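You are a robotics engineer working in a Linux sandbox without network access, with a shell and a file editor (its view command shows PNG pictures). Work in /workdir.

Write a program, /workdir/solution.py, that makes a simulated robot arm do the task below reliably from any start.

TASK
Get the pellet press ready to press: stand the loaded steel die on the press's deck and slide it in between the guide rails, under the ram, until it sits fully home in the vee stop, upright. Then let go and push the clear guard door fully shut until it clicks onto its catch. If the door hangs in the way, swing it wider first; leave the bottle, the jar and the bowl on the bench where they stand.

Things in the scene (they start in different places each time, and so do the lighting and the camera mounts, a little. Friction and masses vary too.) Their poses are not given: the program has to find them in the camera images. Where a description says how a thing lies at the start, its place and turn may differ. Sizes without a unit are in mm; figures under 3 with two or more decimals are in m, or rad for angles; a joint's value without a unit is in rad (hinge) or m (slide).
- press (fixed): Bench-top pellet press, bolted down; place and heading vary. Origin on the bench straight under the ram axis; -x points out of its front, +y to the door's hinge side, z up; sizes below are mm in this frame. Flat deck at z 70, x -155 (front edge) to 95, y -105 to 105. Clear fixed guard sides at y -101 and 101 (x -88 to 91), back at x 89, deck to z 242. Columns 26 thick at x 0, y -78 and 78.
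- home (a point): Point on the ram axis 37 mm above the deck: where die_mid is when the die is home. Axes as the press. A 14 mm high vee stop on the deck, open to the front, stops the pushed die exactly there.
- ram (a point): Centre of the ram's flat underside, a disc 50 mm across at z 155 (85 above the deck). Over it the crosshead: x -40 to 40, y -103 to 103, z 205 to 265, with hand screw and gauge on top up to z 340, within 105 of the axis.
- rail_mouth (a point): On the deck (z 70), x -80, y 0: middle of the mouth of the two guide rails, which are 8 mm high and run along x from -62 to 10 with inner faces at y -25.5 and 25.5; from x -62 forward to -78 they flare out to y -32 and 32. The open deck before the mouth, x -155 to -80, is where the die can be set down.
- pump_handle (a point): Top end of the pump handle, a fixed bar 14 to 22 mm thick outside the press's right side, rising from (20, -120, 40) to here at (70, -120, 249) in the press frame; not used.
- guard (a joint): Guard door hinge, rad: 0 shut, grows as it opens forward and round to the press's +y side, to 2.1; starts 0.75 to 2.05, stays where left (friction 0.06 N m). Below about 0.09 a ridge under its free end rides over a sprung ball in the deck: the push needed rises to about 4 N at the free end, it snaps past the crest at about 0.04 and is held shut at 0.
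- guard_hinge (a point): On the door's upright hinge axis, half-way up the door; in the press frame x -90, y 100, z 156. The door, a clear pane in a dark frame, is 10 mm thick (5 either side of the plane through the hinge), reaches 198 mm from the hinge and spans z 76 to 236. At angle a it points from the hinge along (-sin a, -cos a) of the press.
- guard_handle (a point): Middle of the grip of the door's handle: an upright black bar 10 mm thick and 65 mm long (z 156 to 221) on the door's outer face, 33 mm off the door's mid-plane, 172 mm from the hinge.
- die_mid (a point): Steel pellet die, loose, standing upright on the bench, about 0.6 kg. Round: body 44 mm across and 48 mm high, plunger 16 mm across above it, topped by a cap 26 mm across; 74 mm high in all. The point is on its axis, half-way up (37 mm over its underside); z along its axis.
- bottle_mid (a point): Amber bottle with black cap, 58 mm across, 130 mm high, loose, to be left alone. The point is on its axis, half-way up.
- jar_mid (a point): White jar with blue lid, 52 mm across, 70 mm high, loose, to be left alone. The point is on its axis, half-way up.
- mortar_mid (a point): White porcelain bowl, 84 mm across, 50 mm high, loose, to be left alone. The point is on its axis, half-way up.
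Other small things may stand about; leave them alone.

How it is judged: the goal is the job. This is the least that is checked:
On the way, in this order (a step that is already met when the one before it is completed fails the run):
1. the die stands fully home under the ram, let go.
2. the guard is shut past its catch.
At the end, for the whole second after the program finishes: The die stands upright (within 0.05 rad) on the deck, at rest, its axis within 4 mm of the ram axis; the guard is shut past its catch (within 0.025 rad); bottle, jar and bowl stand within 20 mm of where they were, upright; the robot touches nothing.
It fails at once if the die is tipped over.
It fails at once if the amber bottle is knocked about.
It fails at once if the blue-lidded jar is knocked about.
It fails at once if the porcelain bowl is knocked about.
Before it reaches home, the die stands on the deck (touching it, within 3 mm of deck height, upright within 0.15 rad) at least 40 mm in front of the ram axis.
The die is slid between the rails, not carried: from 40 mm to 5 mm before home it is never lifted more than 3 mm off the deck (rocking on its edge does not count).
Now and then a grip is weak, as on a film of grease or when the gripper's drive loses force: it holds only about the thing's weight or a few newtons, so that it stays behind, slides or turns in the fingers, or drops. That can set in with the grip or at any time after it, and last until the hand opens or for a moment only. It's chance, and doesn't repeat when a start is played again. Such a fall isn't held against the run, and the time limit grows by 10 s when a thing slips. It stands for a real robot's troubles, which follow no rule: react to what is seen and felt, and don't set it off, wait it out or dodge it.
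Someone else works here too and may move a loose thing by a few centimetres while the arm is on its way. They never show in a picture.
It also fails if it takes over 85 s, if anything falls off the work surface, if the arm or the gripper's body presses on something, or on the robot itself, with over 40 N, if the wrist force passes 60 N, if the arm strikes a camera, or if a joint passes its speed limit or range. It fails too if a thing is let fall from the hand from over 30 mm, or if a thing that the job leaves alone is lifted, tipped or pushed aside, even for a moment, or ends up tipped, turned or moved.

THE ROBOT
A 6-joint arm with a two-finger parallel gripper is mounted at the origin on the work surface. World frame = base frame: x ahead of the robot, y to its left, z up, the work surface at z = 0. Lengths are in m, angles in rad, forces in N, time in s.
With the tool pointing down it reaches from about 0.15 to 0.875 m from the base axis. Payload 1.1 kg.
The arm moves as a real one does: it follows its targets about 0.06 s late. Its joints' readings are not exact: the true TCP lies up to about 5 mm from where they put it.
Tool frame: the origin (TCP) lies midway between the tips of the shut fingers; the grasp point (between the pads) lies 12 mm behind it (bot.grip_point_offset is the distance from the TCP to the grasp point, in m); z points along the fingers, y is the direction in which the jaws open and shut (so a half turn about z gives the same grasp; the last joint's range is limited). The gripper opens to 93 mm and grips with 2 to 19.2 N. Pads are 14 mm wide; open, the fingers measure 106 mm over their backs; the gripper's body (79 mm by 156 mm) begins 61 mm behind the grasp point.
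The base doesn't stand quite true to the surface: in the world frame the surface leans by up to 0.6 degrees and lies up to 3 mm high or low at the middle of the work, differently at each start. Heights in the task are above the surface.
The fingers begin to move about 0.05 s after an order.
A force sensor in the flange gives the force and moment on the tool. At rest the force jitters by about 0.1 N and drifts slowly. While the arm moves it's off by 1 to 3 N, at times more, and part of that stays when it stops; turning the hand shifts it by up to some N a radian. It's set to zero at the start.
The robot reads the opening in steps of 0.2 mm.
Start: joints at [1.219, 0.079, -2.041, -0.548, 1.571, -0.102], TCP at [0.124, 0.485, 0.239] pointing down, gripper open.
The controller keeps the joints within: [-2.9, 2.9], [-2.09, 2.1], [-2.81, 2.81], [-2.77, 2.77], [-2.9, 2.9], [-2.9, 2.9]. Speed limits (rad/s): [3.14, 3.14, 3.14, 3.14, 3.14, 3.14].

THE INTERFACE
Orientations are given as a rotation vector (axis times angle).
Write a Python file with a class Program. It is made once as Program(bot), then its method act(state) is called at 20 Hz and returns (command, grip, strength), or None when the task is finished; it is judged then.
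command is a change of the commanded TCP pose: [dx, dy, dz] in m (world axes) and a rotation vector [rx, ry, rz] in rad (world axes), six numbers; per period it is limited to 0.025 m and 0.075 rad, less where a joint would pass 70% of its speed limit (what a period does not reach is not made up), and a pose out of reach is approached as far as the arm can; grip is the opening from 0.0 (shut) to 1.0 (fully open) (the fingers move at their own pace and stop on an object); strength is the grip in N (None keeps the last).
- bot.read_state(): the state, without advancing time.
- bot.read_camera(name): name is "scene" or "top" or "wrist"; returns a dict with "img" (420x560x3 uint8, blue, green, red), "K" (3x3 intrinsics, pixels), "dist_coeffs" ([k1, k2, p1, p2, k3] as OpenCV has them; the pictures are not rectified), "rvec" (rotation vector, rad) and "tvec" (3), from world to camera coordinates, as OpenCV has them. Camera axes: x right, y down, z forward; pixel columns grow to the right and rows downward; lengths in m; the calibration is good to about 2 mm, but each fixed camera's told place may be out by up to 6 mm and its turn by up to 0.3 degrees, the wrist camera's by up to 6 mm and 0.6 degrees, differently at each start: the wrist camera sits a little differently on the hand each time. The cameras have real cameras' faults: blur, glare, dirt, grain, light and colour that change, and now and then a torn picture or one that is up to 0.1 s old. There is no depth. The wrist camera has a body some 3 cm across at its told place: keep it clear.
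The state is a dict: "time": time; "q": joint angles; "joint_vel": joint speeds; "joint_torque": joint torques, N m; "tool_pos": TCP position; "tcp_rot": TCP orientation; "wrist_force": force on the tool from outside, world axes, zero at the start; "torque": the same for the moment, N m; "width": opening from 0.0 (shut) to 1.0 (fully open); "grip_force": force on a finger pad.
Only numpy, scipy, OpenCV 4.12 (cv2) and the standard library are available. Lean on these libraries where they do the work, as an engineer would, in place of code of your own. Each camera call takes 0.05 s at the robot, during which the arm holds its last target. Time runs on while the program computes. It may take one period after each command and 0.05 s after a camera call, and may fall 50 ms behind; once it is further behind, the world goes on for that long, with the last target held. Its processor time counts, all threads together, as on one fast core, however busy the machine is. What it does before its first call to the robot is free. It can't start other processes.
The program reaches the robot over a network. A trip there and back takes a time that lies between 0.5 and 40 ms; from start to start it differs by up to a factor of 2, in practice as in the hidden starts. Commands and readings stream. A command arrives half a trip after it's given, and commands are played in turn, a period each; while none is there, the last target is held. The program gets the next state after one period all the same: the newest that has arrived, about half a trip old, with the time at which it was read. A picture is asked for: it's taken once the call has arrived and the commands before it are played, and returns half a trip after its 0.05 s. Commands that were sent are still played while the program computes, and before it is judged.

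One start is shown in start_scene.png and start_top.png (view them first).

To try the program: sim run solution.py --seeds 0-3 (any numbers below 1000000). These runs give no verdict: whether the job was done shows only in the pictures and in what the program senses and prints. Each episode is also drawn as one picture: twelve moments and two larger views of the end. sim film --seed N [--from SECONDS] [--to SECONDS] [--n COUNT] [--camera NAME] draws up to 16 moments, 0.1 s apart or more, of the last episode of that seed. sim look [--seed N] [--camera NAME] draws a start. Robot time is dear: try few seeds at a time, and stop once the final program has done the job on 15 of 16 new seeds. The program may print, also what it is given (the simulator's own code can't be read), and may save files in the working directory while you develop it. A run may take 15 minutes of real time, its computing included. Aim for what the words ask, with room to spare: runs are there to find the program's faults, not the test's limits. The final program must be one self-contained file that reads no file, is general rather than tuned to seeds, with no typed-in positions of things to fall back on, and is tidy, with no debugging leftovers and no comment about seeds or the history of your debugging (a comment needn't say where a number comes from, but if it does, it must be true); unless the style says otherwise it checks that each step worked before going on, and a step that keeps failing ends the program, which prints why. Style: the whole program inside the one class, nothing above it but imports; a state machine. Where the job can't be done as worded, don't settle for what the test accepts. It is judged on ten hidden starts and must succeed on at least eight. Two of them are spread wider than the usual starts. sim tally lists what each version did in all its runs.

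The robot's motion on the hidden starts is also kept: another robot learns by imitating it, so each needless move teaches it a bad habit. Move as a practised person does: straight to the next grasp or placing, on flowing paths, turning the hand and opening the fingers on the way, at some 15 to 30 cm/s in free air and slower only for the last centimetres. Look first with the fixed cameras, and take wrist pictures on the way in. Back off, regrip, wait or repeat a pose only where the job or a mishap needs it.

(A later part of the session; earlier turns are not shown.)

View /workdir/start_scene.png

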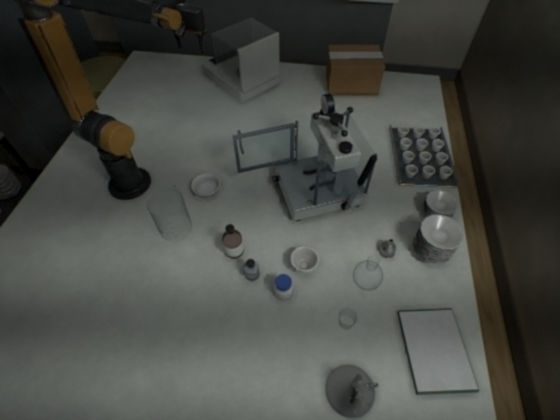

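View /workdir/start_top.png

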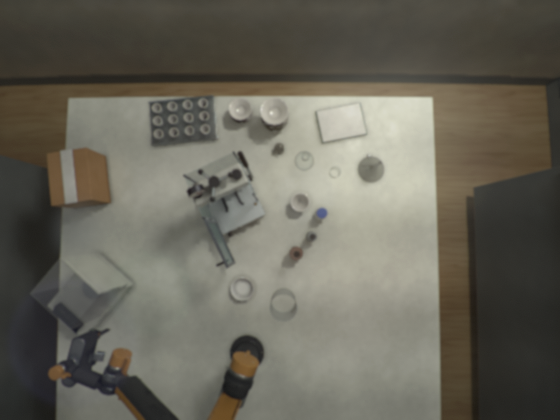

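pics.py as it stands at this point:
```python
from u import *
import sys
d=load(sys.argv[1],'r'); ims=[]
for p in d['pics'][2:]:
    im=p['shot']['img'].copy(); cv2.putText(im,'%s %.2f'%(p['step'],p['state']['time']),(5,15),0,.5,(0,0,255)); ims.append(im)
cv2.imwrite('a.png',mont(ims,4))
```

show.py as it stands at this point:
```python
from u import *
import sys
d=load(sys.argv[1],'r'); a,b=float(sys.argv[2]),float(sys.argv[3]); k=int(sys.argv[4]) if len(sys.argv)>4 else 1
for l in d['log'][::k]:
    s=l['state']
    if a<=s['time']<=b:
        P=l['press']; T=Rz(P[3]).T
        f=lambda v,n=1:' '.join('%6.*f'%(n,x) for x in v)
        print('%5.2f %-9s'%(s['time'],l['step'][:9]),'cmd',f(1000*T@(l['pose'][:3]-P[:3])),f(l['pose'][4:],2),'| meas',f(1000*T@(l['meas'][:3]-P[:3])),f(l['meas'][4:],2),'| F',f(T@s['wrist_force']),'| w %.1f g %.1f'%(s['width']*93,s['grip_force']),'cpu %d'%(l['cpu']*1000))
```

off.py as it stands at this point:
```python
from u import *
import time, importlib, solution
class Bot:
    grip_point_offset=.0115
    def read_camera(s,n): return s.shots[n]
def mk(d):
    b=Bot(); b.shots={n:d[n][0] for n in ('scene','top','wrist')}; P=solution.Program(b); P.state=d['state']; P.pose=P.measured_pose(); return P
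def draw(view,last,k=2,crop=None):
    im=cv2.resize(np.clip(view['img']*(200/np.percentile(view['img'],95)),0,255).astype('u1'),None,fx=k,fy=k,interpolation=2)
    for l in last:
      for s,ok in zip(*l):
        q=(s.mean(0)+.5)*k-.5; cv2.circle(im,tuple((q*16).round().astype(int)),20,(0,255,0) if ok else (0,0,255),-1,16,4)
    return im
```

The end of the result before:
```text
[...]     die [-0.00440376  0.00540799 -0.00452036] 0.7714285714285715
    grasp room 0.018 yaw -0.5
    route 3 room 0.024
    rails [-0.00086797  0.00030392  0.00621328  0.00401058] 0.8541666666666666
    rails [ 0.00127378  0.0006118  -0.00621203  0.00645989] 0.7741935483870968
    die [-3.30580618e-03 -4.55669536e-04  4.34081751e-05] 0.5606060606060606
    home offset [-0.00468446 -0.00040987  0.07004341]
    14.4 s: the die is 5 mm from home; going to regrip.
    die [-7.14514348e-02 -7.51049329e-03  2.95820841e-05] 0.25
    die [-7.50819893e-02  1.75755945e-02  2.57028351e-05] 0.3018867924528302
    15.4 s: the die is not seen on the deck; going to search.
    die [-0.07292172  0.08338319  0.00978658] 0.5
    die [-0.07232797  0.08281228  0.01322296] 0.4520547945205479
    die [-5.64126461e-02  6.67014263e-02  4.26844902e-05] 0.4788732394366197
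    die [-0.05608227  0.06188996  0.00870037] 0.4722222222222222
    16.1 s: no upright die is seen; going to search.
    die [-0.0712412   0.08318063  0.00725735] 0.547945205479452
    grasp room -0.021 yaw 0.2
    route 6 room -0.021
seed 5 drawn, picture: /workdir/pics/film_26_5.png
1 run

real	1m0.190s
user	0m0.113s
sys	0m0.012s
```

```bash
cd /workdir; python3 pics.py 5; python3 show.py 5 9.5 15
```

View /workdir/a.png

View /workdir/pics/film_26_5.png

```text
 9.53 carry     cmd -258.9 -211.3  145.4   0.15 | meas -256.6 -237.4  145.3   0.15 | F    1.9   -2.4   -7.1 | w 43.5 g 19.2 cpu 0
 9.58 carry     cmd -260.3 -197.8  145.3   0.15 | meas -257.9 -223.9  145.3   0.15 | F    1.2   -1.8   -5.5 | w 43.5 g 19.2 cpu 0
 9.63 carry     cmd -261.6 -184.3  145.3   0.15 | meas -259.3 -210.5  145.3   0.15 | F    2.4   -1.9   -5.5 | w 43.5 g 19.2 cpu 0
 9.68 carry     cmd -262.8 -170.8  145.2   0.15 | meas -260.6 -197.0  145.3   0.15 | F    2.3   -2.6   -4.4 | w 43.5 g 19.2 cpu 0
 9.73 carry     cmd -263.0 -157.2  145.1   0.15 | meas -261.9 -183.5  145.3   0.15 | F    3.4   -1.8   -5.5 | w 43.5 g 19.2 cpu 1
 9.78 carry     cmd -261.9 -143.6  144.9   0.15 | meas -263.0 -170.0  145.3   0.15 | F    2.7   -4.0   -5.9 | w 43.5 g 19.2 cpu 0
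 9.83 carry     cmd -259.8 -131.4  144.6   0.15 | meas -263.4 -156.5  145.2   0.15 | F    0.6   -2.1   -4.7 | w 43.5 g 19.2 cpu 0
 9.88 carry     cmd -256.0 -118.4  144.2   0.15 | meas -262.5 -143.1  145.1   0.15 | F    0.5   -0.4   -5.6 | w 43.5 g 19.2 cpu 1
 9.93 carry     cmd -250.7 -105.7  143.7   0.15 | meas -260.3 -130.5  144.9   0.15 | F    0.8   -1.1   -6.2 | w 43.5 g 19.2 cpu 0
 9.98 carry     cmd -243.9  -93.8  143.0   0.15 | meas -256.7 -117.9  145.0   0.15 | F    1.7   -1.8   -4.9 | w 43.5 g 19.2 cpu 0
10.03 carry     cmd -235.7  -82.6  142.3   0.15 | meas -251.9 -105.0  144.5   0.15 | F    0.1   -1.5   -4.9 | w 43.5 g 19.2 cpu 0
10.08 carry     cmd -226.6  -72.5  141.5   0.15 | meas -245.4  -92.8  144.0   0.15 | F    0.3   -2.0   -5.4 | w 43.5 g 19.2 cpu 0
10.13 carry     cmd -216.3  -63.2  140.7   0.15 | meas -237.1  -81.6  143.5   0.15 | F    2.2   -0.1   -5.0 | w 43.5 g 19.2 cpu 0
10.18 carry     cmd -205.3  -54.7  139.8   0.15 | meas -227.8  -71.4  142.9   0.15 | F    2.4   -0.3   -5.1 | w 43.5 g 19.2 cpu 1
10.23 carry     cmd -193.9  -46.7  138.9   0.15 | meas -217.5  -62.0  142.0   0.15 | F    2.1   -1.5   -6.3 | w 43.5 g 19.2 cpu 0
10.28 carry     cmd -182.5  -38.7  138.0   0.15 | meas -206.5  -53.4  141.1   0.15 | F    0.7   -2.5   -7.3 | w 43.5 g 19.2 cpu 0
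10.33 carry     cmd -171.1  -30.7  137.1   0.15 | meas -195.1  -45.5  140.1   0.15 | F    1.2   -1.0   -5.0 | w 43.5 g 19.2 cpu 0
10.38 carry     cmd -160.0  -22.9  136.2   0.15 | meas -183.6  -37.6  139.1   0.15 | F    1.2   -1.6   -6.5 | w 43.5 g 19.2 cpu 0
10.43 carry     cmd -150.9  -16.5  135.4   0.15 | meas -172.2  -29.7  138.1   0.15 | F    1.4    0.1   -6.1 | w 43.5 g 19.2 cpu 0
10.48 carry     cmd -143.6  -11.4  134.9   0.15 | meas -161.3  -22.0  137.2   0.15 | F    2.7   -0.7   -6.2 | w 43.5 g 19.2 cpu 0
10.53 carry     cmd -138.2   -7.6  134.4   0.15 | meas -151.9  -15.3  136.3   0.15 | F    3.5   -0.4   -5.7 | w 43.5 g 19.2 cpu 0
10.58 carry     cmd -134.5   -5.1  134.1   0.15 | meas -144.6  -10.0  135.5   0.15 | F    3.2   -1.1   -5.9 | w 43.5 g 19.2 cpu 0
10.63 carry     cmd -133.0   -4.0  134.0   0.15 | meas -139.2   -6.1  134.9   0.15 | F    3.1   -0.2   -6.1 | w 43.5 g 19.2 cpu 0
10.68 set_down  cmd -128.9   -2.7  124.9   0.15 | meas -134.7   -3.5  128.3   0.15 | F    2.4    0.0   -6.6 | w 43.5 g 19.2 cpu 62
10.78 set_down  cmd -125.7   -1.6  122.0   0.15 | meas -132.3   -2.7  128.0   0.15 | F    1.3   -2.0   -4.8 | w 43.5 g 19.2 cpu 0
10.83 set_down  cmd -123.3   -0.8  118.3   0.15 | meas -129.7   -2.4  126.6   0.15 | F    1.2   -1.4   -5.5 | w 43.5 g 19.2 cpu 0
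10.88 set_down  cmd -121.9   -0.3  114.1   0.15 | meas -126.1   -1.6  123.8   0.15 | F    1.6   -1.9   -5.0 | w 43.5 g 19.2 cpu 0
10.93 set_down  cmd -121.3   -0.1  110.0   0.15 | meas -123.2   -0.7  119.9   0.15 | F    2.1   -0.9   -5.3 | w 43.5 g 19.2 cpu 0
10.98 set_down  cmd -121.1   -0.0  108.2   0.15 | meas -121.7   -0.1  115.1   0.15 | F    2.5   -0.5   -5.0 | w 43.5 g 19.2 cpu 0
11.03 set_down  cmd -121.0   -0.0  106.5   0.15 | meas -121.5    0.3  110.3   0.15 | F    1.9   -0.6   -5.3 | w 43.5 g 19.2 cpu 0
11.08 set_down  cmd -121.0   -0.0  104.8   0.15 | meas -121.6    0.4  107.2   0.15 | F    2.4   -0.9   -6.5 | w 43.5 g 19.2 cpu 1
11.13 set_down  cmd -121.0   -0.0  103.0   0.15 | meas -121.1    0.4  106.0   0.15 | F    2.2   -1.1   -5.9 | w 43.5 g 19.2 cpu 0
11.18 set_down  cmd -121.0    0.0  101.3   0.15 | meas -120.7    0.4  105.1   0.15 | F    2.4   -1.3   -6.2 | w 43.5 g 19.2 cpu 0
11.23 set_down  cmd -121.0    0.0   99.5   0.15 | meas -120.3    0.4  104.0   0.15 | F    2.3   -1.5   -5.9 | w 43.5 g 19.2 cpu 0
11.28 set_down  cmd -121.0    0.0   97.8   0.15 | meas -120.1    0.4  102.6   0.15 | F    1.5   -0.8   -6.3 | w 43.5 g 19.2 cpu 0
11.33 set_down  cmd -121.0    0.0   96.0   0.15 | meas -119.9    0.4  101.0   0.15 | F    2.6   -1.7   -5.8 | w 43.5 g 19.2 cpu 0
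11.38 set_down  cmd -121.0    0.0   94.3   0.15 | meas -120.0    0.4   99.2   0.15 | F    2.2   -0.8   -6.0 | w 43.5 g 19.2 cpu 0
11.43 set_down  cmd -121.0    0.0   92.6   0.15 | meas -120.2    0.5   97.2   0.15 | F    1.1   -1.5   -5.3 | w 43.5 g 19.2 cpu 0
11.48 slide     cmd -120.0    0.0   92.7   0.16 | meas -119.8    0.5   96.1   0.16 | F    0.7   -1.2    2.1 | w 43.5 g 19.2 cpu 0
11.53 slide     cmd -118.1    0.0   92.9   0.18 | meas -118.8    0.4   96.0   0.16 | F    0.6   -1.4    3.2 | w 43.8 g 5.0 cpu 0
11.58 slide     cmd -115.1    0.0   93.2   0.21 | meas -117.7    0.4   96.1   0.17 | F    1.1   -1.0   -0.8 | w 43.8 g 5.0 cpu 0
11.63 slide     cmd -111.2    0.0   93.6   0.24 | meas -116.0    0.5   96.1   0.19 | F    1.3   -0.7   -2.0 | w 43.8 g 5.0 cpu 0
11.68 slide     cmd -106.8    0.0   94.1   0.28 | meas -113.4    0.7   96.2   0.21 | F    0.9   -2.1   -2.9 | w 43.8 g 5.0 cpu 0
11.73 slide     cmd -102.4    0.0   94.5   0.32 | meas -109.8    0.9   96.4   0.25 | F    0.4   -1.5   -4.0 | w 43.8 g 5.0 cpu 0
11.78 slide     cmd  -98.1    0.0   94.9   0.36 | meas -105.7    1.2   96.5   0.29 | F   -0.6   -1.5   -3.5 | w 43.8 g 5.0 cpu 0
11.83 slide     cmd  -93.7    0.0   95.4   0.41 | meas -101.4    1.5   96.7   0.33 | F    0.1   -1.6   -2.6 | w 43.8 g 5.0 cpu 0
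11.88 slide     cmd  -89.3    0.0   95.8   0.45 | meas  -97.1    1.7   96.9   0.37 | F   -0.0   -2.1   -2.7 | w 43.8 g 5.0 cpu 0
11.93 slide     cmd  -85.0    0.0   96.3   0.49 | meas  -92.9    1.8   97.2   0.41 | F    0.2   -1.9   -3.4 | w 43.8 g 5.0 cpu 0
11.98 slide     cmd  -80.6    0.0   96.7   0.53 | meas  -88.9    1.8   97.3   0.45 | F   -0.8   -1.3   -2.7 | w 43.8 g 5.0 cpu 0
12.03 slide     cmd  -76.2    0.0   97.1   0.57 | meas  -84.9    1.9   97.5   0.49 | F   -1.0   -1.8   -1.9 | w 43.8 g 5.0 cpu 0
12.08 slide     cmd  -71.9    0.0   97.6   0.61 | meas  -80.7    1.9   97.7   0.53 | F   -0.6   -0.4   -4.0 | w 43.8 g 5.0 cpu 1
12.13 slide     cmd  -67.5    0.0   98.0   0.65 | meas  -76.5    1.9   98.0   0.57 | F    0.1   -1.1   -2.9 | w 43.8 g 5.0 cpu 0
12.18 slide     cmd  -63.1   -0.0   98.5   0.69 | meas  -72.1    1.9   98.3   0.61 | F   -0.9   -2.3   -2.7 | w 43.8 g 5.0 cpu 0
12.23 slide     cmd  -58.8   -0.0   98.9   0.73 | meas  -67.8    1.9   98.6   0.65 | F   -1.2   -1.4   -2.9 | w 43.8 g 5.0 cpu 0
12.28 slide     cmd  -54.4    0.0   99.3   0.77 | meas  -63.5    1.9   98.9   0.69 | F   -1.2   -1.2   -4.9 | w 43.8 g 5.0 cpu 0
12.33 slide     cmd  -50.1    0.0   99.8   0.81 | meas  -59.1    1.9   99.3   0.73 | F   -2.9   -0.4   -3.5 | w 43.8 g 5.0 cpu 0
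12.38 slide     cmd  -45.7    0.0  100.2   0.85 | meas  -54.7    1.9   99.6   0.77 | F   -1.4   -2.0   -3.6 | w 43.8 g 5.0 cpu 1
12.43 slide     cmd  -41.3    0.0  100.7   0.90 | meas  -50.3    1.9  100.0   0.81 | F   -2.5   -1.4   -5.0 | w 43.8 g 5.0 cpu 0
12.48 slide     cmd  -37.0   -0.0  101.1   0.94 | meas  -46.0    1.9  100.4   0.85 | F   -2.2   -0.9   -5.4 | w 43.8 g 5.0 cpu 0
12.53 slide     cmd  -33.1    0.0  101.5   0.97 | meas  -41.6    1.9  100.8   0.90 | F   -2.5   -2.1   -5.5 | w 43.8 g 5.0 cpu 0
12.58 slide     cmd  -30.3    0.0  101.8   1.00 | meas  -37.3    1.9  101.1   0.94 | F   -2.7   -1.5   -4.9 | w 43.8 g 5.0 cpu 2
12.63 slide     cmd  -28.5   -0.0  102.0   1.02 | meas  -33.5    1.9  101.0   0.97 | F   -2.4   -1.9   -5.1 | w 43.8 g 5.0 cpu 0
12.68 slide     cmd  -28.0   -0.0  102.0   1.02 | meas  -30.6    1.9  101.1   1.00 | F   -3.8   -2.0   -3.5 | w 43.8 g 5.0 cpu 0
12.73 slide     cmd  -24.0   -0.0  101.8   1.02 | meas  -28.7    1.9  101.1   1.01 | F   -3.7   -0.9   -2.5 | w 43.8 g 5.0 cpu 0
12.78 slide     cmd  -20.0    0.0  101.5   1.02 | meas  -27.6    1.9  101.1   1.02 | F   -5.2   -1.4   -2.9 | w 43.5 g 19.2 cpu 0
12.83 slide     cmd  -16.0    0.0  101.3   1.02 | meas  -24.4    1.6  101.2   1.02 | F   -3.6   -1.2   -5.2 | w 43.5 g 19.2 cpu 2
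12.88 slide     cmd  -12.8    0.0  101.1   1.02 | meas  -20.2    1.3  101.5   1.02 | F   -3.3   -1.3   -6.8 | w 43.5 g 19.2 cpu 0
12.93 slide     cmd  -12.0    0.0  101.0   1.02 | meas  -16.1    0.8  101.6   1.02 | F   -2.3   -1.9   -7.4 | w 43.5 g 19.2 cpu 0
12.98 slide     cmd  -10.7   -0.0  101.0   1.02 | meas  -12.9    0.5  101.6   1.02 | F   -2.3   -1.2   -7.0 | w 43.5 g 19.2 cpu 2
13.03 slide     cmd   -9.5   -0.0  101.0   1.02 | meas  -11.6    0.4  101.6   1.02 | F   -3.1   -1.6   -7.1 | w 43.5 g 19.2 cpu 0
13.08 slide     cmd   -8.2    0.0  101.0   1.02 | meas  -10.6    0.3  101.4   1.02 | F   -2.9   -1.1   -6.6 | w 43.5 g 19.2 cpu 0
13.13 slide     cmd   -7.0    0.0  101.0   1.02 | meas   -9.4    0.2  101.5   1.02 | F   -3.4   -1.1   -7.5 | w 43.5 g 19.2 cpu 0
13.18 slide     cmd   -5.7   -0.0  101.0   1.02 | meas   -8.1    0.0  101.5   1.02 | F   -3.1   -1.7   -7.6 | w 43.5 g 19.2 cpu 0
13.23 slide     cmd   -4.5    0.0  101.0   1.02 | meas   -6.8   -0.1  101.5   1.02 | F   -3.5   -1.3   -7.5 | w 43.5 g 19.2 cpu 0
13.28 slide     cmd   -3.2   -0.0  101.0   1.02 | meas   -5.6   -0.0  101.6   1.02 | F   -2.8   -1.4   -7.5 | w 43.5 g 19.2 cpu 0
13.33 slide     cmd   -2.0    0.0  101.0   1.02 | meas   -4.3    0.1  101.6   1.02 | F   -2.5   -1.1   -7.0 | w 43.5 g 19.2 cpu 1
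13.38 slide     cmd   -0.8    0.0  101.0   1.02 | meas   -3.0    0.2  101.6   1.02 | F   -3.2   -1.4   -7.2 | w 43.5 g 19.2 cpu 1
13.43 slide     cmd    0.5    0.0  101.0   1.02 | meas   -1.7    0.3  101.6   1.02 | F   -3.1   -1.5   -6.8 | w 43.5 g 19.2 cpu 0
13.48 slide     cmd    1.8    0.0  101.0   1.02 | meas   -0.5    0.4  101.6   1.02 | F   -3.0   -1.2   -7.4 | w 43.5 g 19.2 cpu 1
13.53 slide     cmd    3.0   -0.0  101.0   1.02 | meas    0.8    0.4  101.7   1.02 | F   -4.1   -2.0   -6.9 | w 43.5 g 19.2 cpu 1
13.58 slide     cmd    4.3    0.0  101.0   1.02 | meas    1.8   -0.0  101.5   1.02 | F   -7.6   -2.5   -5.9 | w 43.5 g 19.2 cpu 1
13.63 release   cmd    4.3    0.0  101.0   1.02 | meas    2.7   -0.0  101.6   1.02 | F  -11.3   -2.2   -4.8 | w 43.5 g 19.2 cpu 0
13.68 release   cmd    2.7   -0.0  101.3   1.01 | meas    3.6   -0.0  102.1   1.02 | F  -13.2   -2.6   -2.3 | w 43.5 g 19.2 cpu 50
13.84 release   cmd   -0.4    0.0  101.9   1.00 | meas    5.5    0.5  103.7   1.03 | F   -2.2   -1.7   -0.6 | w 70.5 g 0.0 cpu 0
13.89 release   cmd   -5.1   -0.0  102.9   0.98 | meas    3.9    0.6  102.6   1.02 | F   -2.5   -1.4   -0.9 | w 72.8 g 0.0 cpu 0
13.94 release   cmd  -11.3    0.0  104.1   0.95 | meas    0.5    0.8  102.0   1.00 | F   -2.1   -1.6   -1.3 | w 73.5 g 0.0 cpu 0
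13.99 release   cmd  -18.2    0.0  105.5   0.92 | meas   -4.3    1.1  102.4   0.98 | F   -1.9   -1.7   -0.6 | w 73.9 g 0.0 cpu 0
14.04 release   cmd  -25.1   -0.0  106.9   0.88 | meas  -10.4    1.4  103.6   0.95 | F   -1.9   -1.1   -2.0 | w 73.9 g 0.0 cpu 1
14.09 release   cmd  -32.1   -0.0  108.3   0.85 | meas  -17.1    1.7  105.5   0.92 | F   -3.1   -1.3   -0.4 | w 73.9 g 0.0 cpu 0
14.14 release   cmd  -39.0   -0.0  109.7   0.82 | meas  -24.0    2.0  107.7   0.89 | F   -3.4   -0.7    0.1 | w 73.9 g 0.0 cpu 1
14.19 release   cmd  -45.9   -0.0  111.1   0.79 | meas  -30.8    2.2  109.6   0.86 | F   -1.8   -0.3    0.3 | w 73.9 g 0.0 cpu 0
14.24 release   cmd  -52.3   -0.0  112.4   0.76 | meas  -37.7    2.2  111.3   0.82 | F   -0.4   -0.8   -0.6 | w 73.9 g 0.0 cpu 0
14.29 release   cmd  -56.9    0.0  113.4   0.73 | meas  -44.5    2.2  112.8   0.79 | F   -1.0   -1.5   -0.7 | w 73.9 g 0.0 cpu 1
14.34 release   cmd  -60.0   -0.0  114.0   0.72 | meas  -50.6    2.2  114.6   0.76 | F   -1.5   -1.6   -0.5 | w 73.9 g 0.0 cpu 0
14.39 regrip    cmd  -61.3   -0.0  120.2   0.72 | meas  -56.5    2.1  122.7   0.74 | F   -1.0   -2.0   -0.0 | w 73.9 g 0.0 cpu 94
14.49 regrip    cmd  -61.3   -0.0  120.2   0.72 | meas  -59.7    2.0  124.8   0.73 | F   -1.2   -1.4    0.8 | w 73.9 g 0.0 cpu 0
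14.54 regrip    cmd  -61.3   -0.0  120.2   0.72 | meas  -59.9    1.8  124.0   0.73 | F   -1.2   -1.7    0.9 | w 73.9 g 0.0 cpu 0
14.59 regrip    cmd  -61.3   -0.0  120.2   0.72 | meas  -60.0    1.5  123.2   0.73 | F   -1.1   -1.1   -0.0 | w 73.9 g 0.0 cpu 0
14.64 regrip    cmd  -62.3   -0.0  120.8   0.71 | meas  -60.2    1.3  122.4   0.73 | F   -0.9   -1.5    0.1 | w 73.9 g 0.0 cpu 138
14.80 regrip    cmd  -64.1   -0.0  122.0   0.69 | meas  -61.0    0.8  120.8   0.72 | F   -1.2   -1.8    0.5 | w 73.9 g 0.0 cpu 0
14.85 regrip    cmd  -66.8   -0.0  123.8   0.67 | meas  -62.4    0.7  119.0   0.71 | F   -1.0   -1.6   -0.1 | w 73.9 g 0.0 cpu 0
14.90 regrip    cmd  -70.5   -0.0  126.2   0.63 | meas  -64.6    0.7  118.7   0.69 | F   -1.0   -2.0   -1.4 | w 73.9 g 0.0 cpu 0
14.95 regrip    cmd  -75.1   -0.0  129.3   0.59 | meas  -67.5    0.6  119.8   0.66 | F   -0.3   -1.6   -0.7 | w 73.9 g 0.0 cpu 0
15.00 regrip    cmd  -80.1   -0.0  132.6   0.54 | meas  -71.1    0.6  122.1   0.62 | F    0.7   -0.9   -0.2 | w 73.9 g 0.0 cpu 1
```

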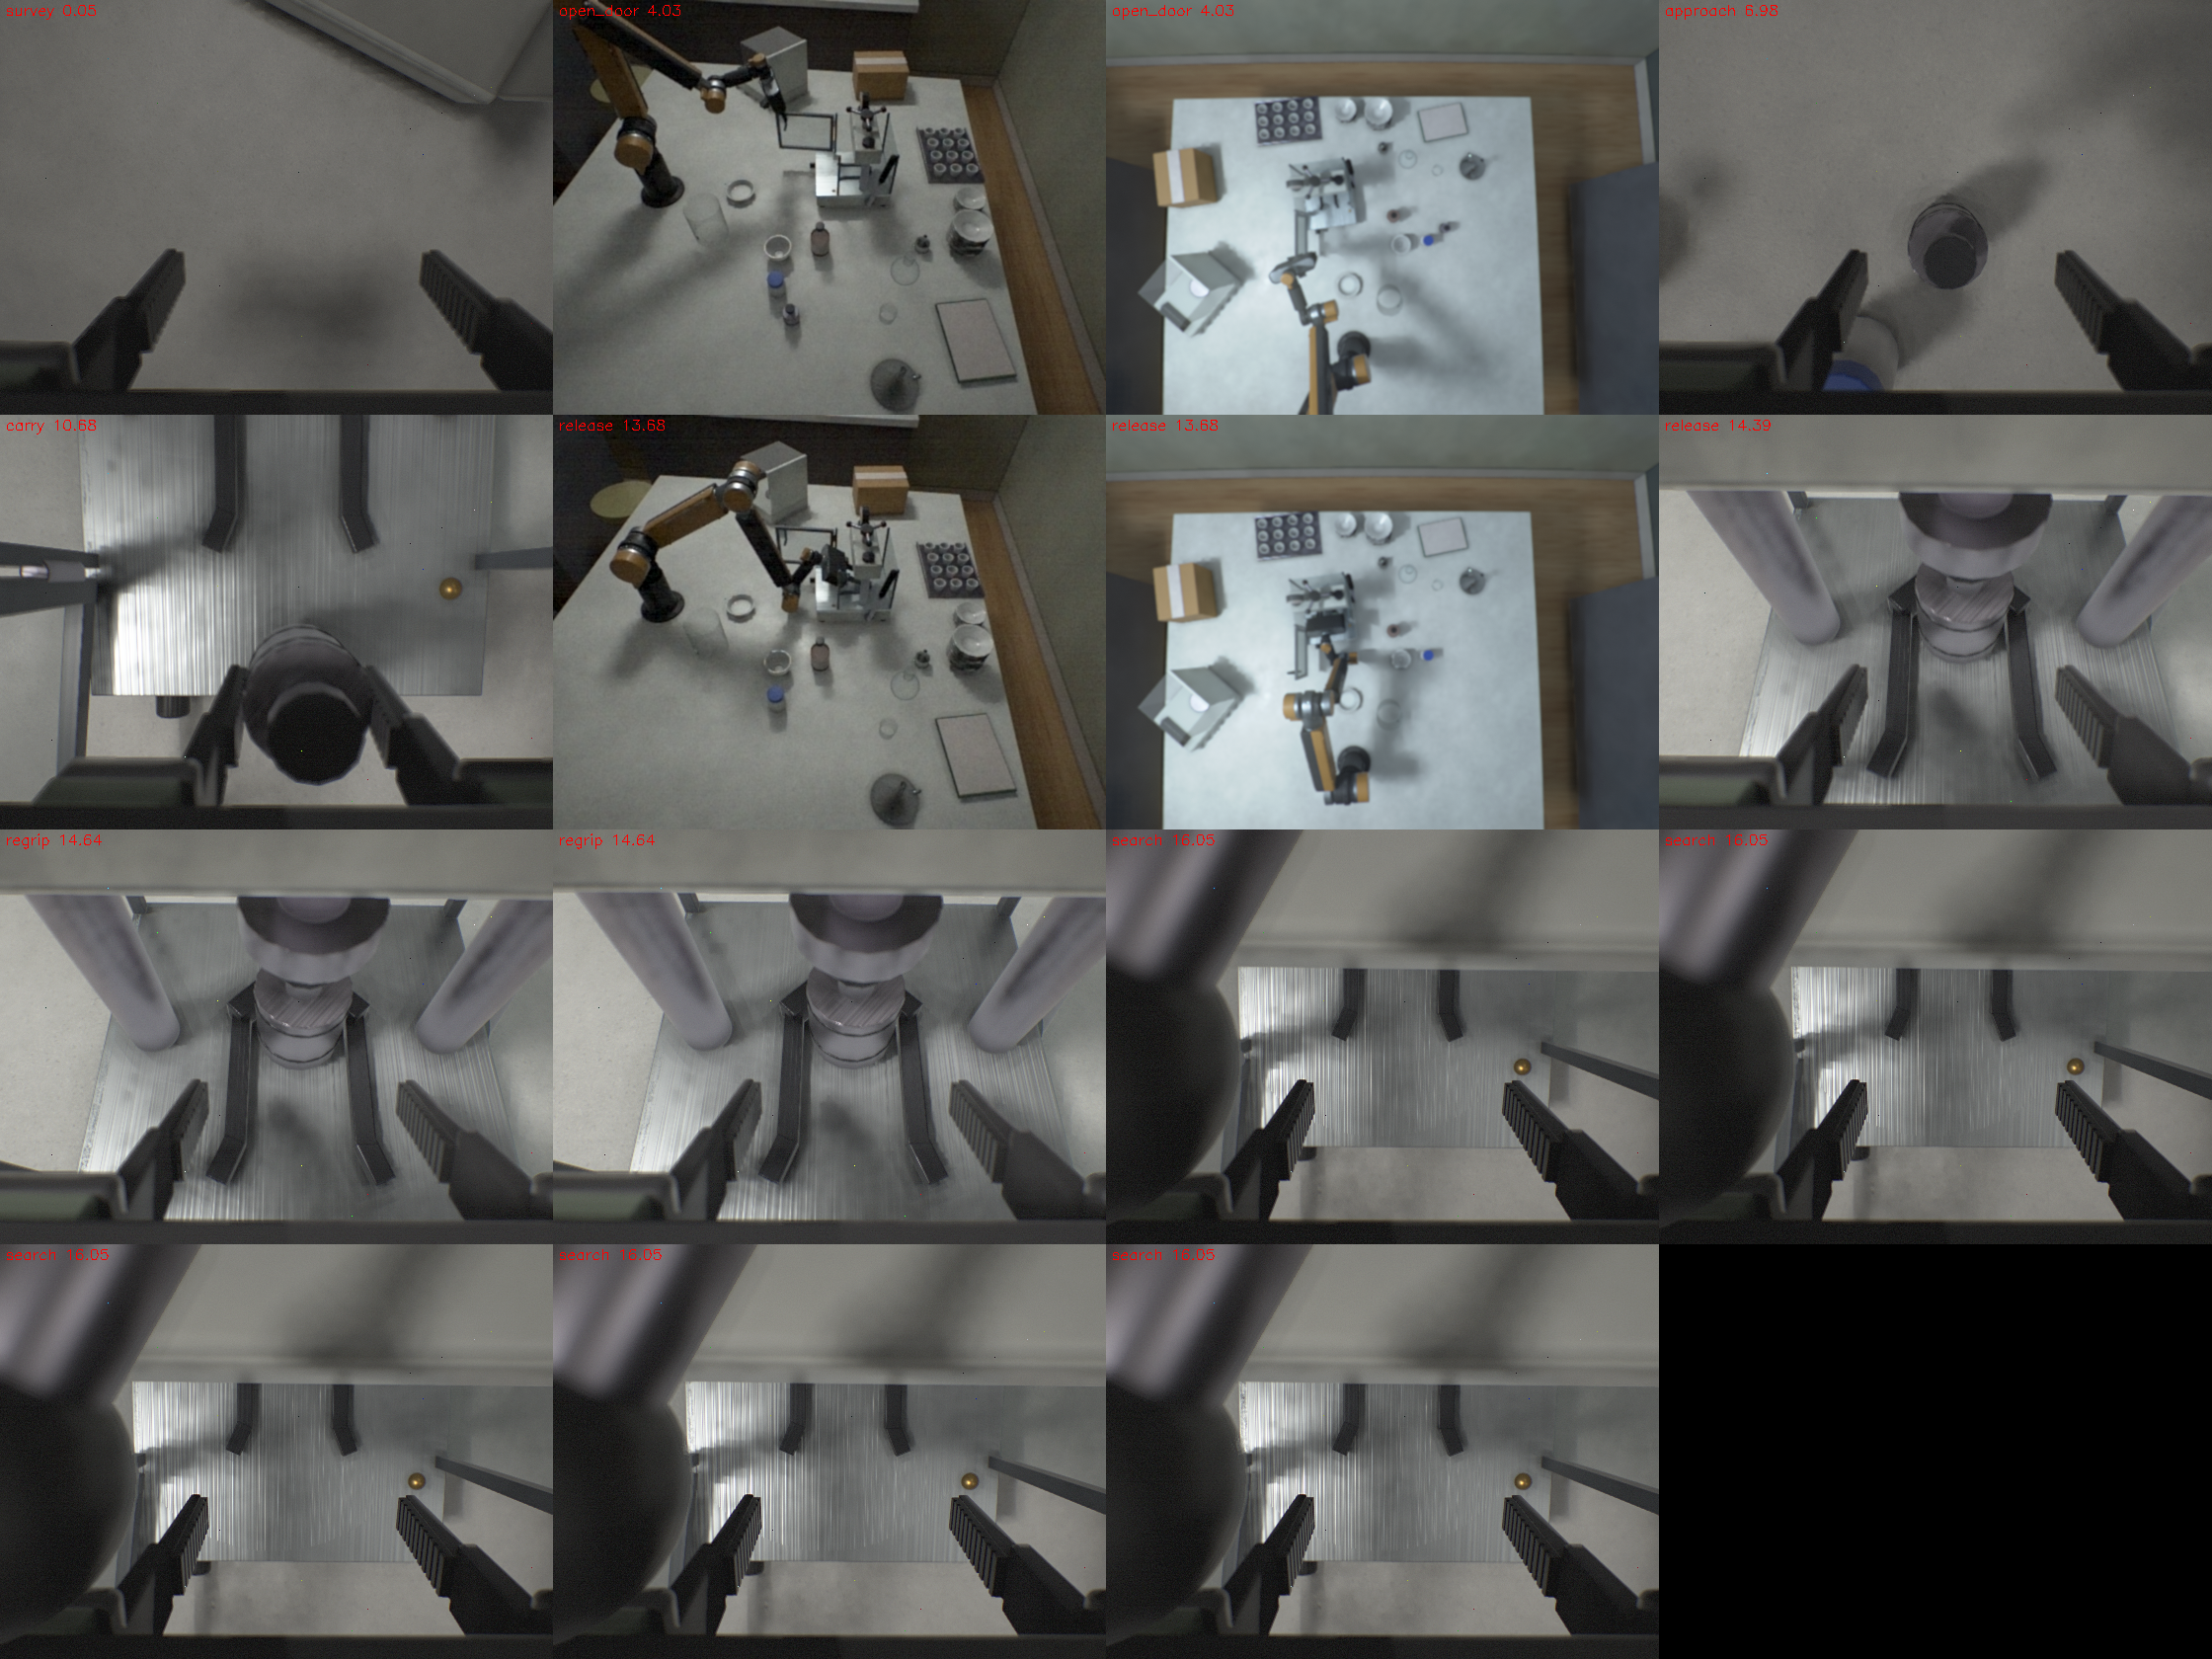

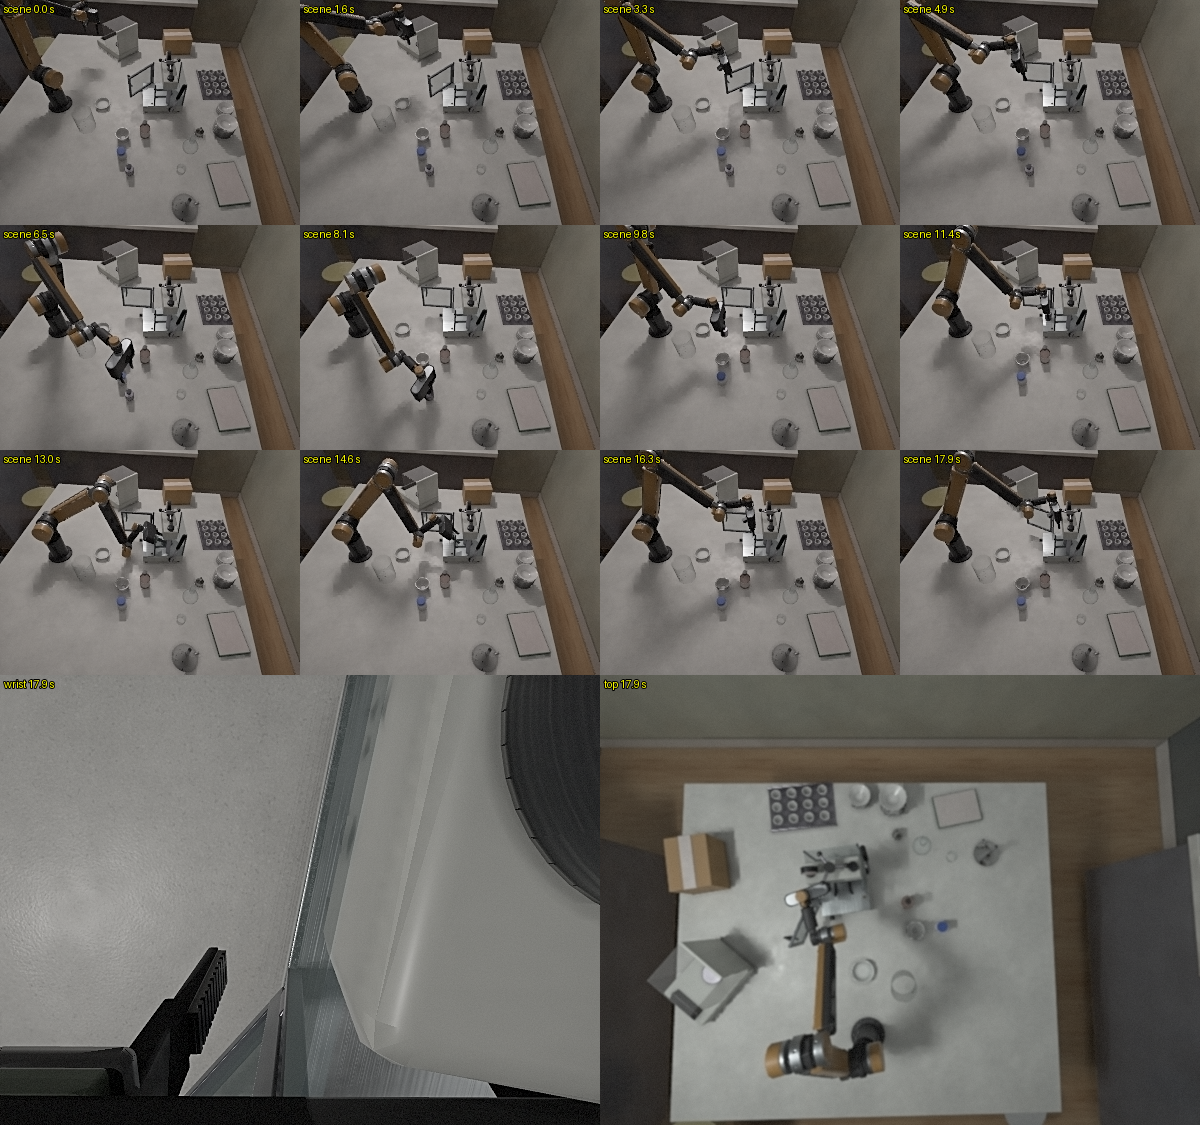

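```bash
cd /workdir; cat > t4.py <<'E'
from off import *
d=load(5,'r'); P=mk(load(5)); P.calibrate_wrist(P.look('wrist')); ims=[]
W=[p for p in d['pics'] if p['name']=='wrist']
for k in (2,3,4):
    p=W[k]; P.bot.shots['wrist']=p['shot']; P.state=p['state']; P.press=p['press'].copy(); v=P.look('wrist')
    near=P.placed(np.array([0,0,.07]),P.press) if k>2 else P.die_in_hand()
    P.sight_rails(v,near); L=[P.last]; print(P.press)
    if k>2:
        near=P.placed(np.array([0,0,.07]),P.press)
        die,m=P.fit_die(v,near,.02); L.append(P.last); print(P.in_press(die),m)
        e=P.eye(v)-near; a=np.arctan2(e[1],e[0])+np.linspace(-.6,.6,15)
        for z in np.arange(-4,54,1): print(z,round(P.sample(v['grey'],P.project(v,near+np.c_[.0217*np.cos(a),.0217*np.sin(a),0*a+z/1000])).mean(),2),end=' | ')
    ims.append(draw(v,L,3)[:1200,550:1250]);
cv2.imwrite('a.png',mont(ims,3))
E
python3 t4.py
```

View /workdir/a.png

```text
mount [ 0.002  -0.0054  0.0018  0.0055] 1.0
rails [-0.0009  0.0003  0.0062  0.0041] 0.8541666666666666
[0.6889 0.1036 0.0049 0.1353]
rails [ 0.0014  0.0007 -0.0068  0.0062] 0.8387096774193549
[ 0.6903  0.1043 -0.0018  0.1414]
[-0.0045 -0.0004  0.07  ] 0.5846153846153846
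-4 4.61 | -3 4.62 | -2 4.63 | -1 4.61 | 0 4.58 | 1 4.53 | 2 4.49 | 3 4.48 | 4 4.52 | 5 4.59 | 6 4.66 | 7 4.72 | 8 4.76 | 9 4.78 | 10 4.79 | 11 4.8 | 12 4.8 | 13 4.81 | 14 4.81 | 15 4.82 | 16 4.82 | 17 4.81 | 18 4.81 | 19 4.8 | 20 4.79 | 21 4.79 | 22 4.78 | 23 4.77 | 24 4.76 | 25 4.75 | 26 4.74 | 27 4.72 | 28 4.7 | 29 4.67 | 30 4.61 | 31 4.52 | 32 4.46 | 33 4.45 | 34 4.51 | 35 4.58 | 36 4.62 | 37 4.63 | 38 4.64 | 39 4.65 | 40 4.67 | 41 4.71 | 42 4.74 | 43 4.75 | 44 4.74 | 45 4.72 | 46 4.7 | 47 4.69 | 48 4.68 | 49 4.67 | 50 4.65 | 51 4.62 | 52 4.6 | 53 4.58 | rails [-0.0011 -0.0003 -0.0006 -0.0093] 1.0
[ 0.6891  0.1039 -0.0019  0.1324]
[-0.0035 -0.0003  0.0701] 0.640625
-4 4.59 | -3 4.59 | -2 4.61 | -1 4.62 | 0 4.64 | 1 4.64 | 2 4.62 | 3 4.57 | 4 4.5 | 5 4.45 | 6 4.47 | 7 4.55 | 8 4.65 | 9 4.72 | 10 4.76 | 11 4.78 | 12 4.79 | 13 4.8 | 14 4.81 | 15 4.81 | 16 4.82 | 17 4.82 | 18 4.82 | 19 4.82 | 20 4.81 | 21 4.81 | 22 4.8 | 23 4.79 | 24 4.79 | 25 4.78 | 26 4.77 | 27 4.76 | 28 4.74 | 29 4.73 | 30 4.72 | 31 4.7 | 32 4.65 | 33 4.56 | 34 4.46 | 35 4.4 | 36 4.44 | 37 4.54 | 38 4.6 | 39 4.62 | 40 4.63 | 41 4.63 | 42 4.65 | 43 4.69 | 44 4.72 | 45 4.73 | 46 4.72 | 47 4.69 | 48 4.68 | 49 4.67 | 50 4.67 | 51 4.65 | 52 4.64 | 53 4.62 |
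```

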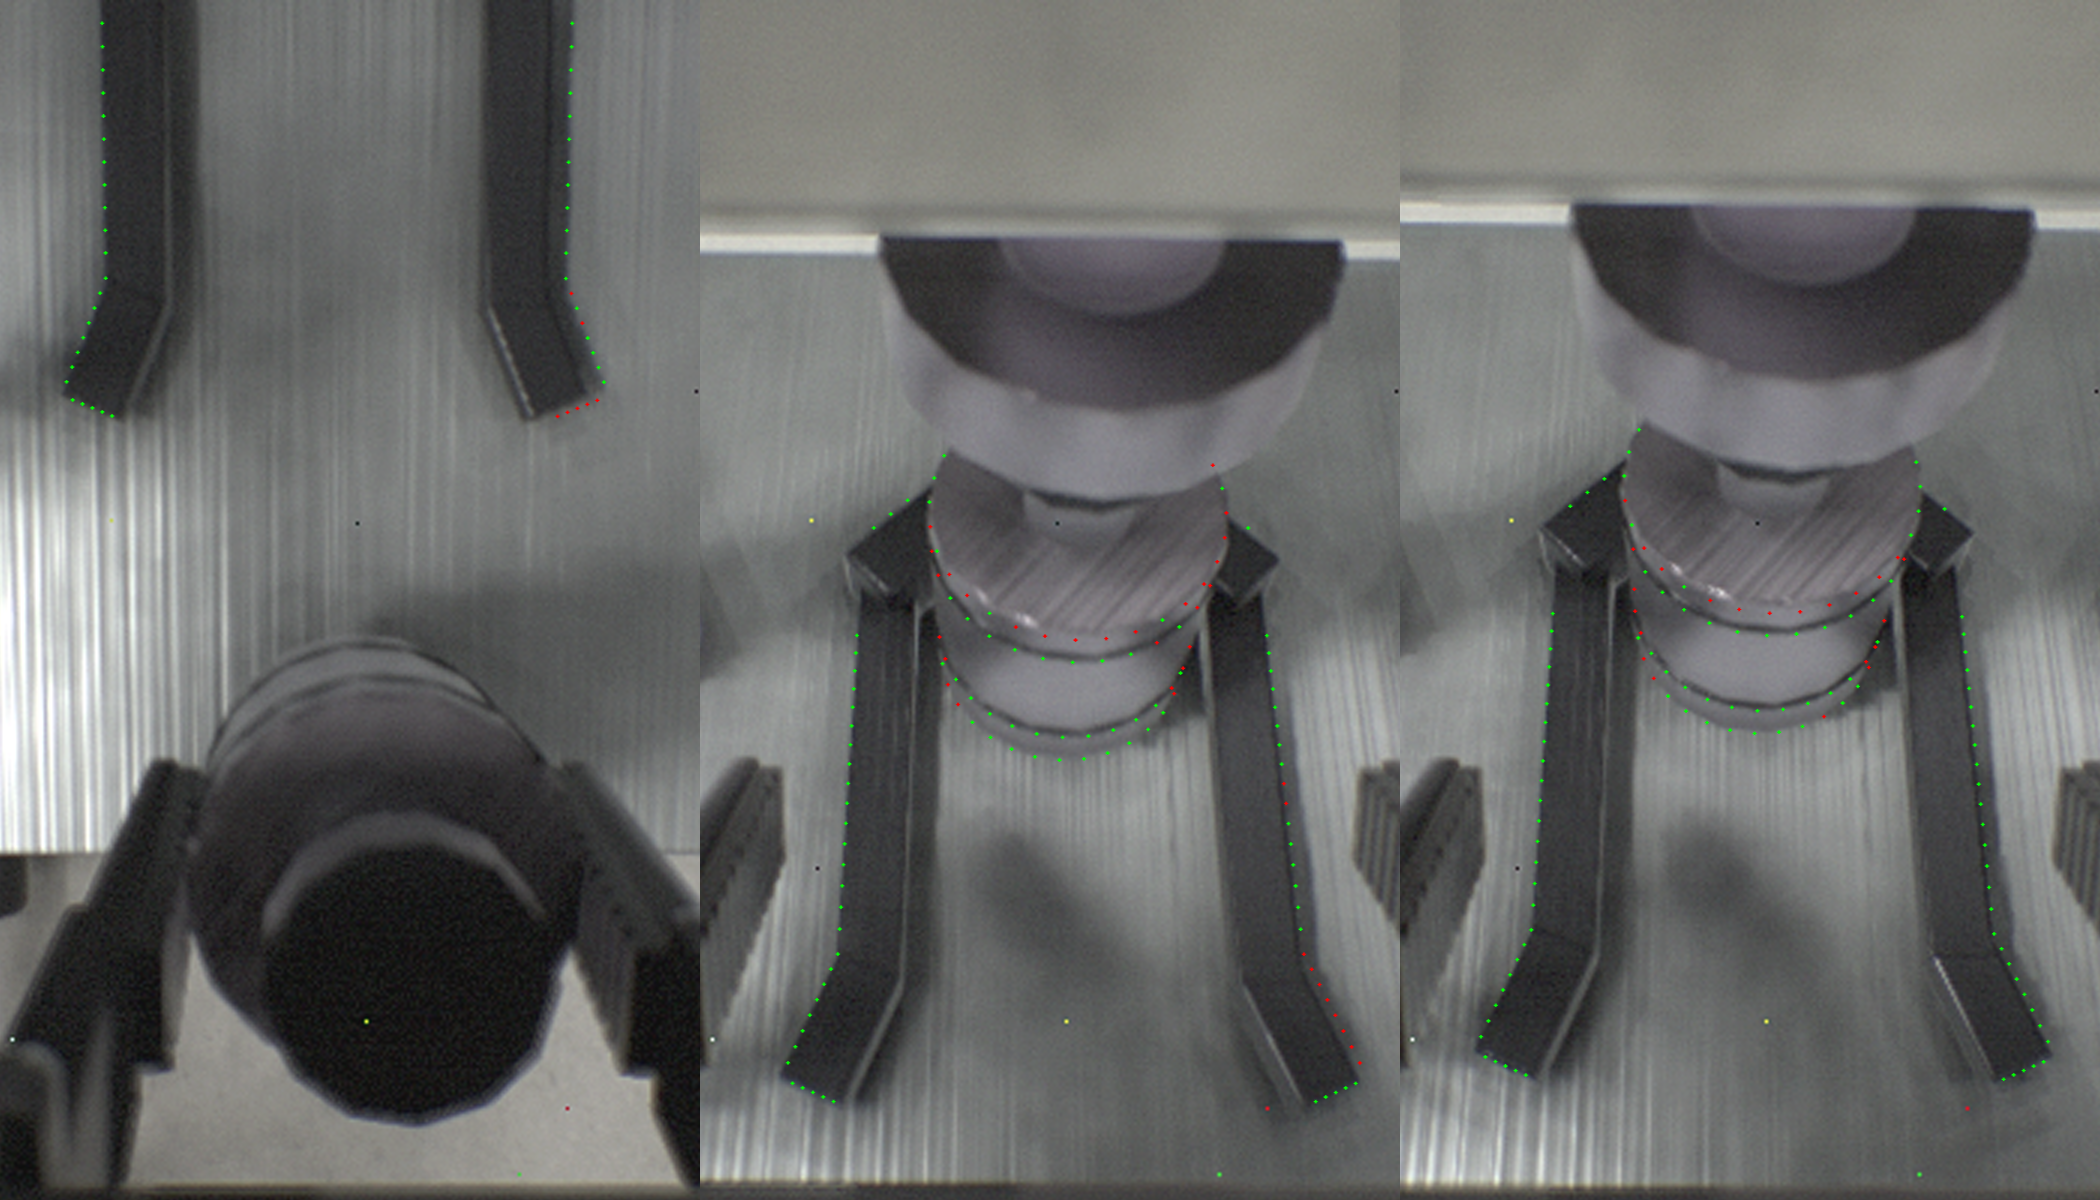

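```bash
cd /workdir; cat > t5.py <<'E'
from off import *
ims=[]
for seed,k in ((5,4),(5,2),(8,4)):
    d=load(seed,'r'); P=mk(load(seed)); P.calibrate_wrist(P.look('wrist'))
    W=[p for p in d['pics'] if p['name']=='wrist']
    p=W[k]; P.bot.shots['wrist']=p['shot']; P.state=p['state']; P.press=p['press'].copy(); v=P.look('wrist')
    P.sight_rails(v,P.die_in_hand())
    if (seed,k)==(5,2): P.press=np.array([0.6891,0.1039,-0.0019,0.1324])
    x,y=np.meshgrid(np.arange(50,-170,-1/6),np.arange(115,-0,-1/6),indexing='ij')
    z=np.where((x<-100)|(y>60),70,np.where(x>0,84,78))
    uv=P.project(v,P.placed(np.dstack([x,y,z])/1000,P.press)).astype('f4')
    im=cv2.convertScaleAbs(cv2.remap(v['img'],uv,None,2),alpha=1.8)
    for X in range(-170,51,10):
        cv2.putText(im,str(X),(0,(50-X)*6),0,.45,(0,0,255))
        for Y in range(0,116,5): cv2.circle(im,((115-Y)*6,(50-X)*6),1 if Y%10 else 2,(0,0,255),-1)
    ims.append(im)
cv2.imwrite('a.png',mont(ims,3))
E
python3 t5.py
```

View /workdir/a.png

```text
mount [ 0.002  -0.0054  0.0018  0.0055] 1.0
rails [-0.001  -0.0002 -0.0008 -0.0094] 0.9322033898305084
mount [ 0.002  -0.0054  0.0018  0.0055] 1.0
rails [-0.0009  0.0003  0.0062  0.0041] 0.8541666666666666
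mount [-0.0016  0.0011 -0.0005  0.0037] 0.9393939393939394
rails [-0.0058  0.0086 -0.0012  0.0047] 0.9130434782608695
```

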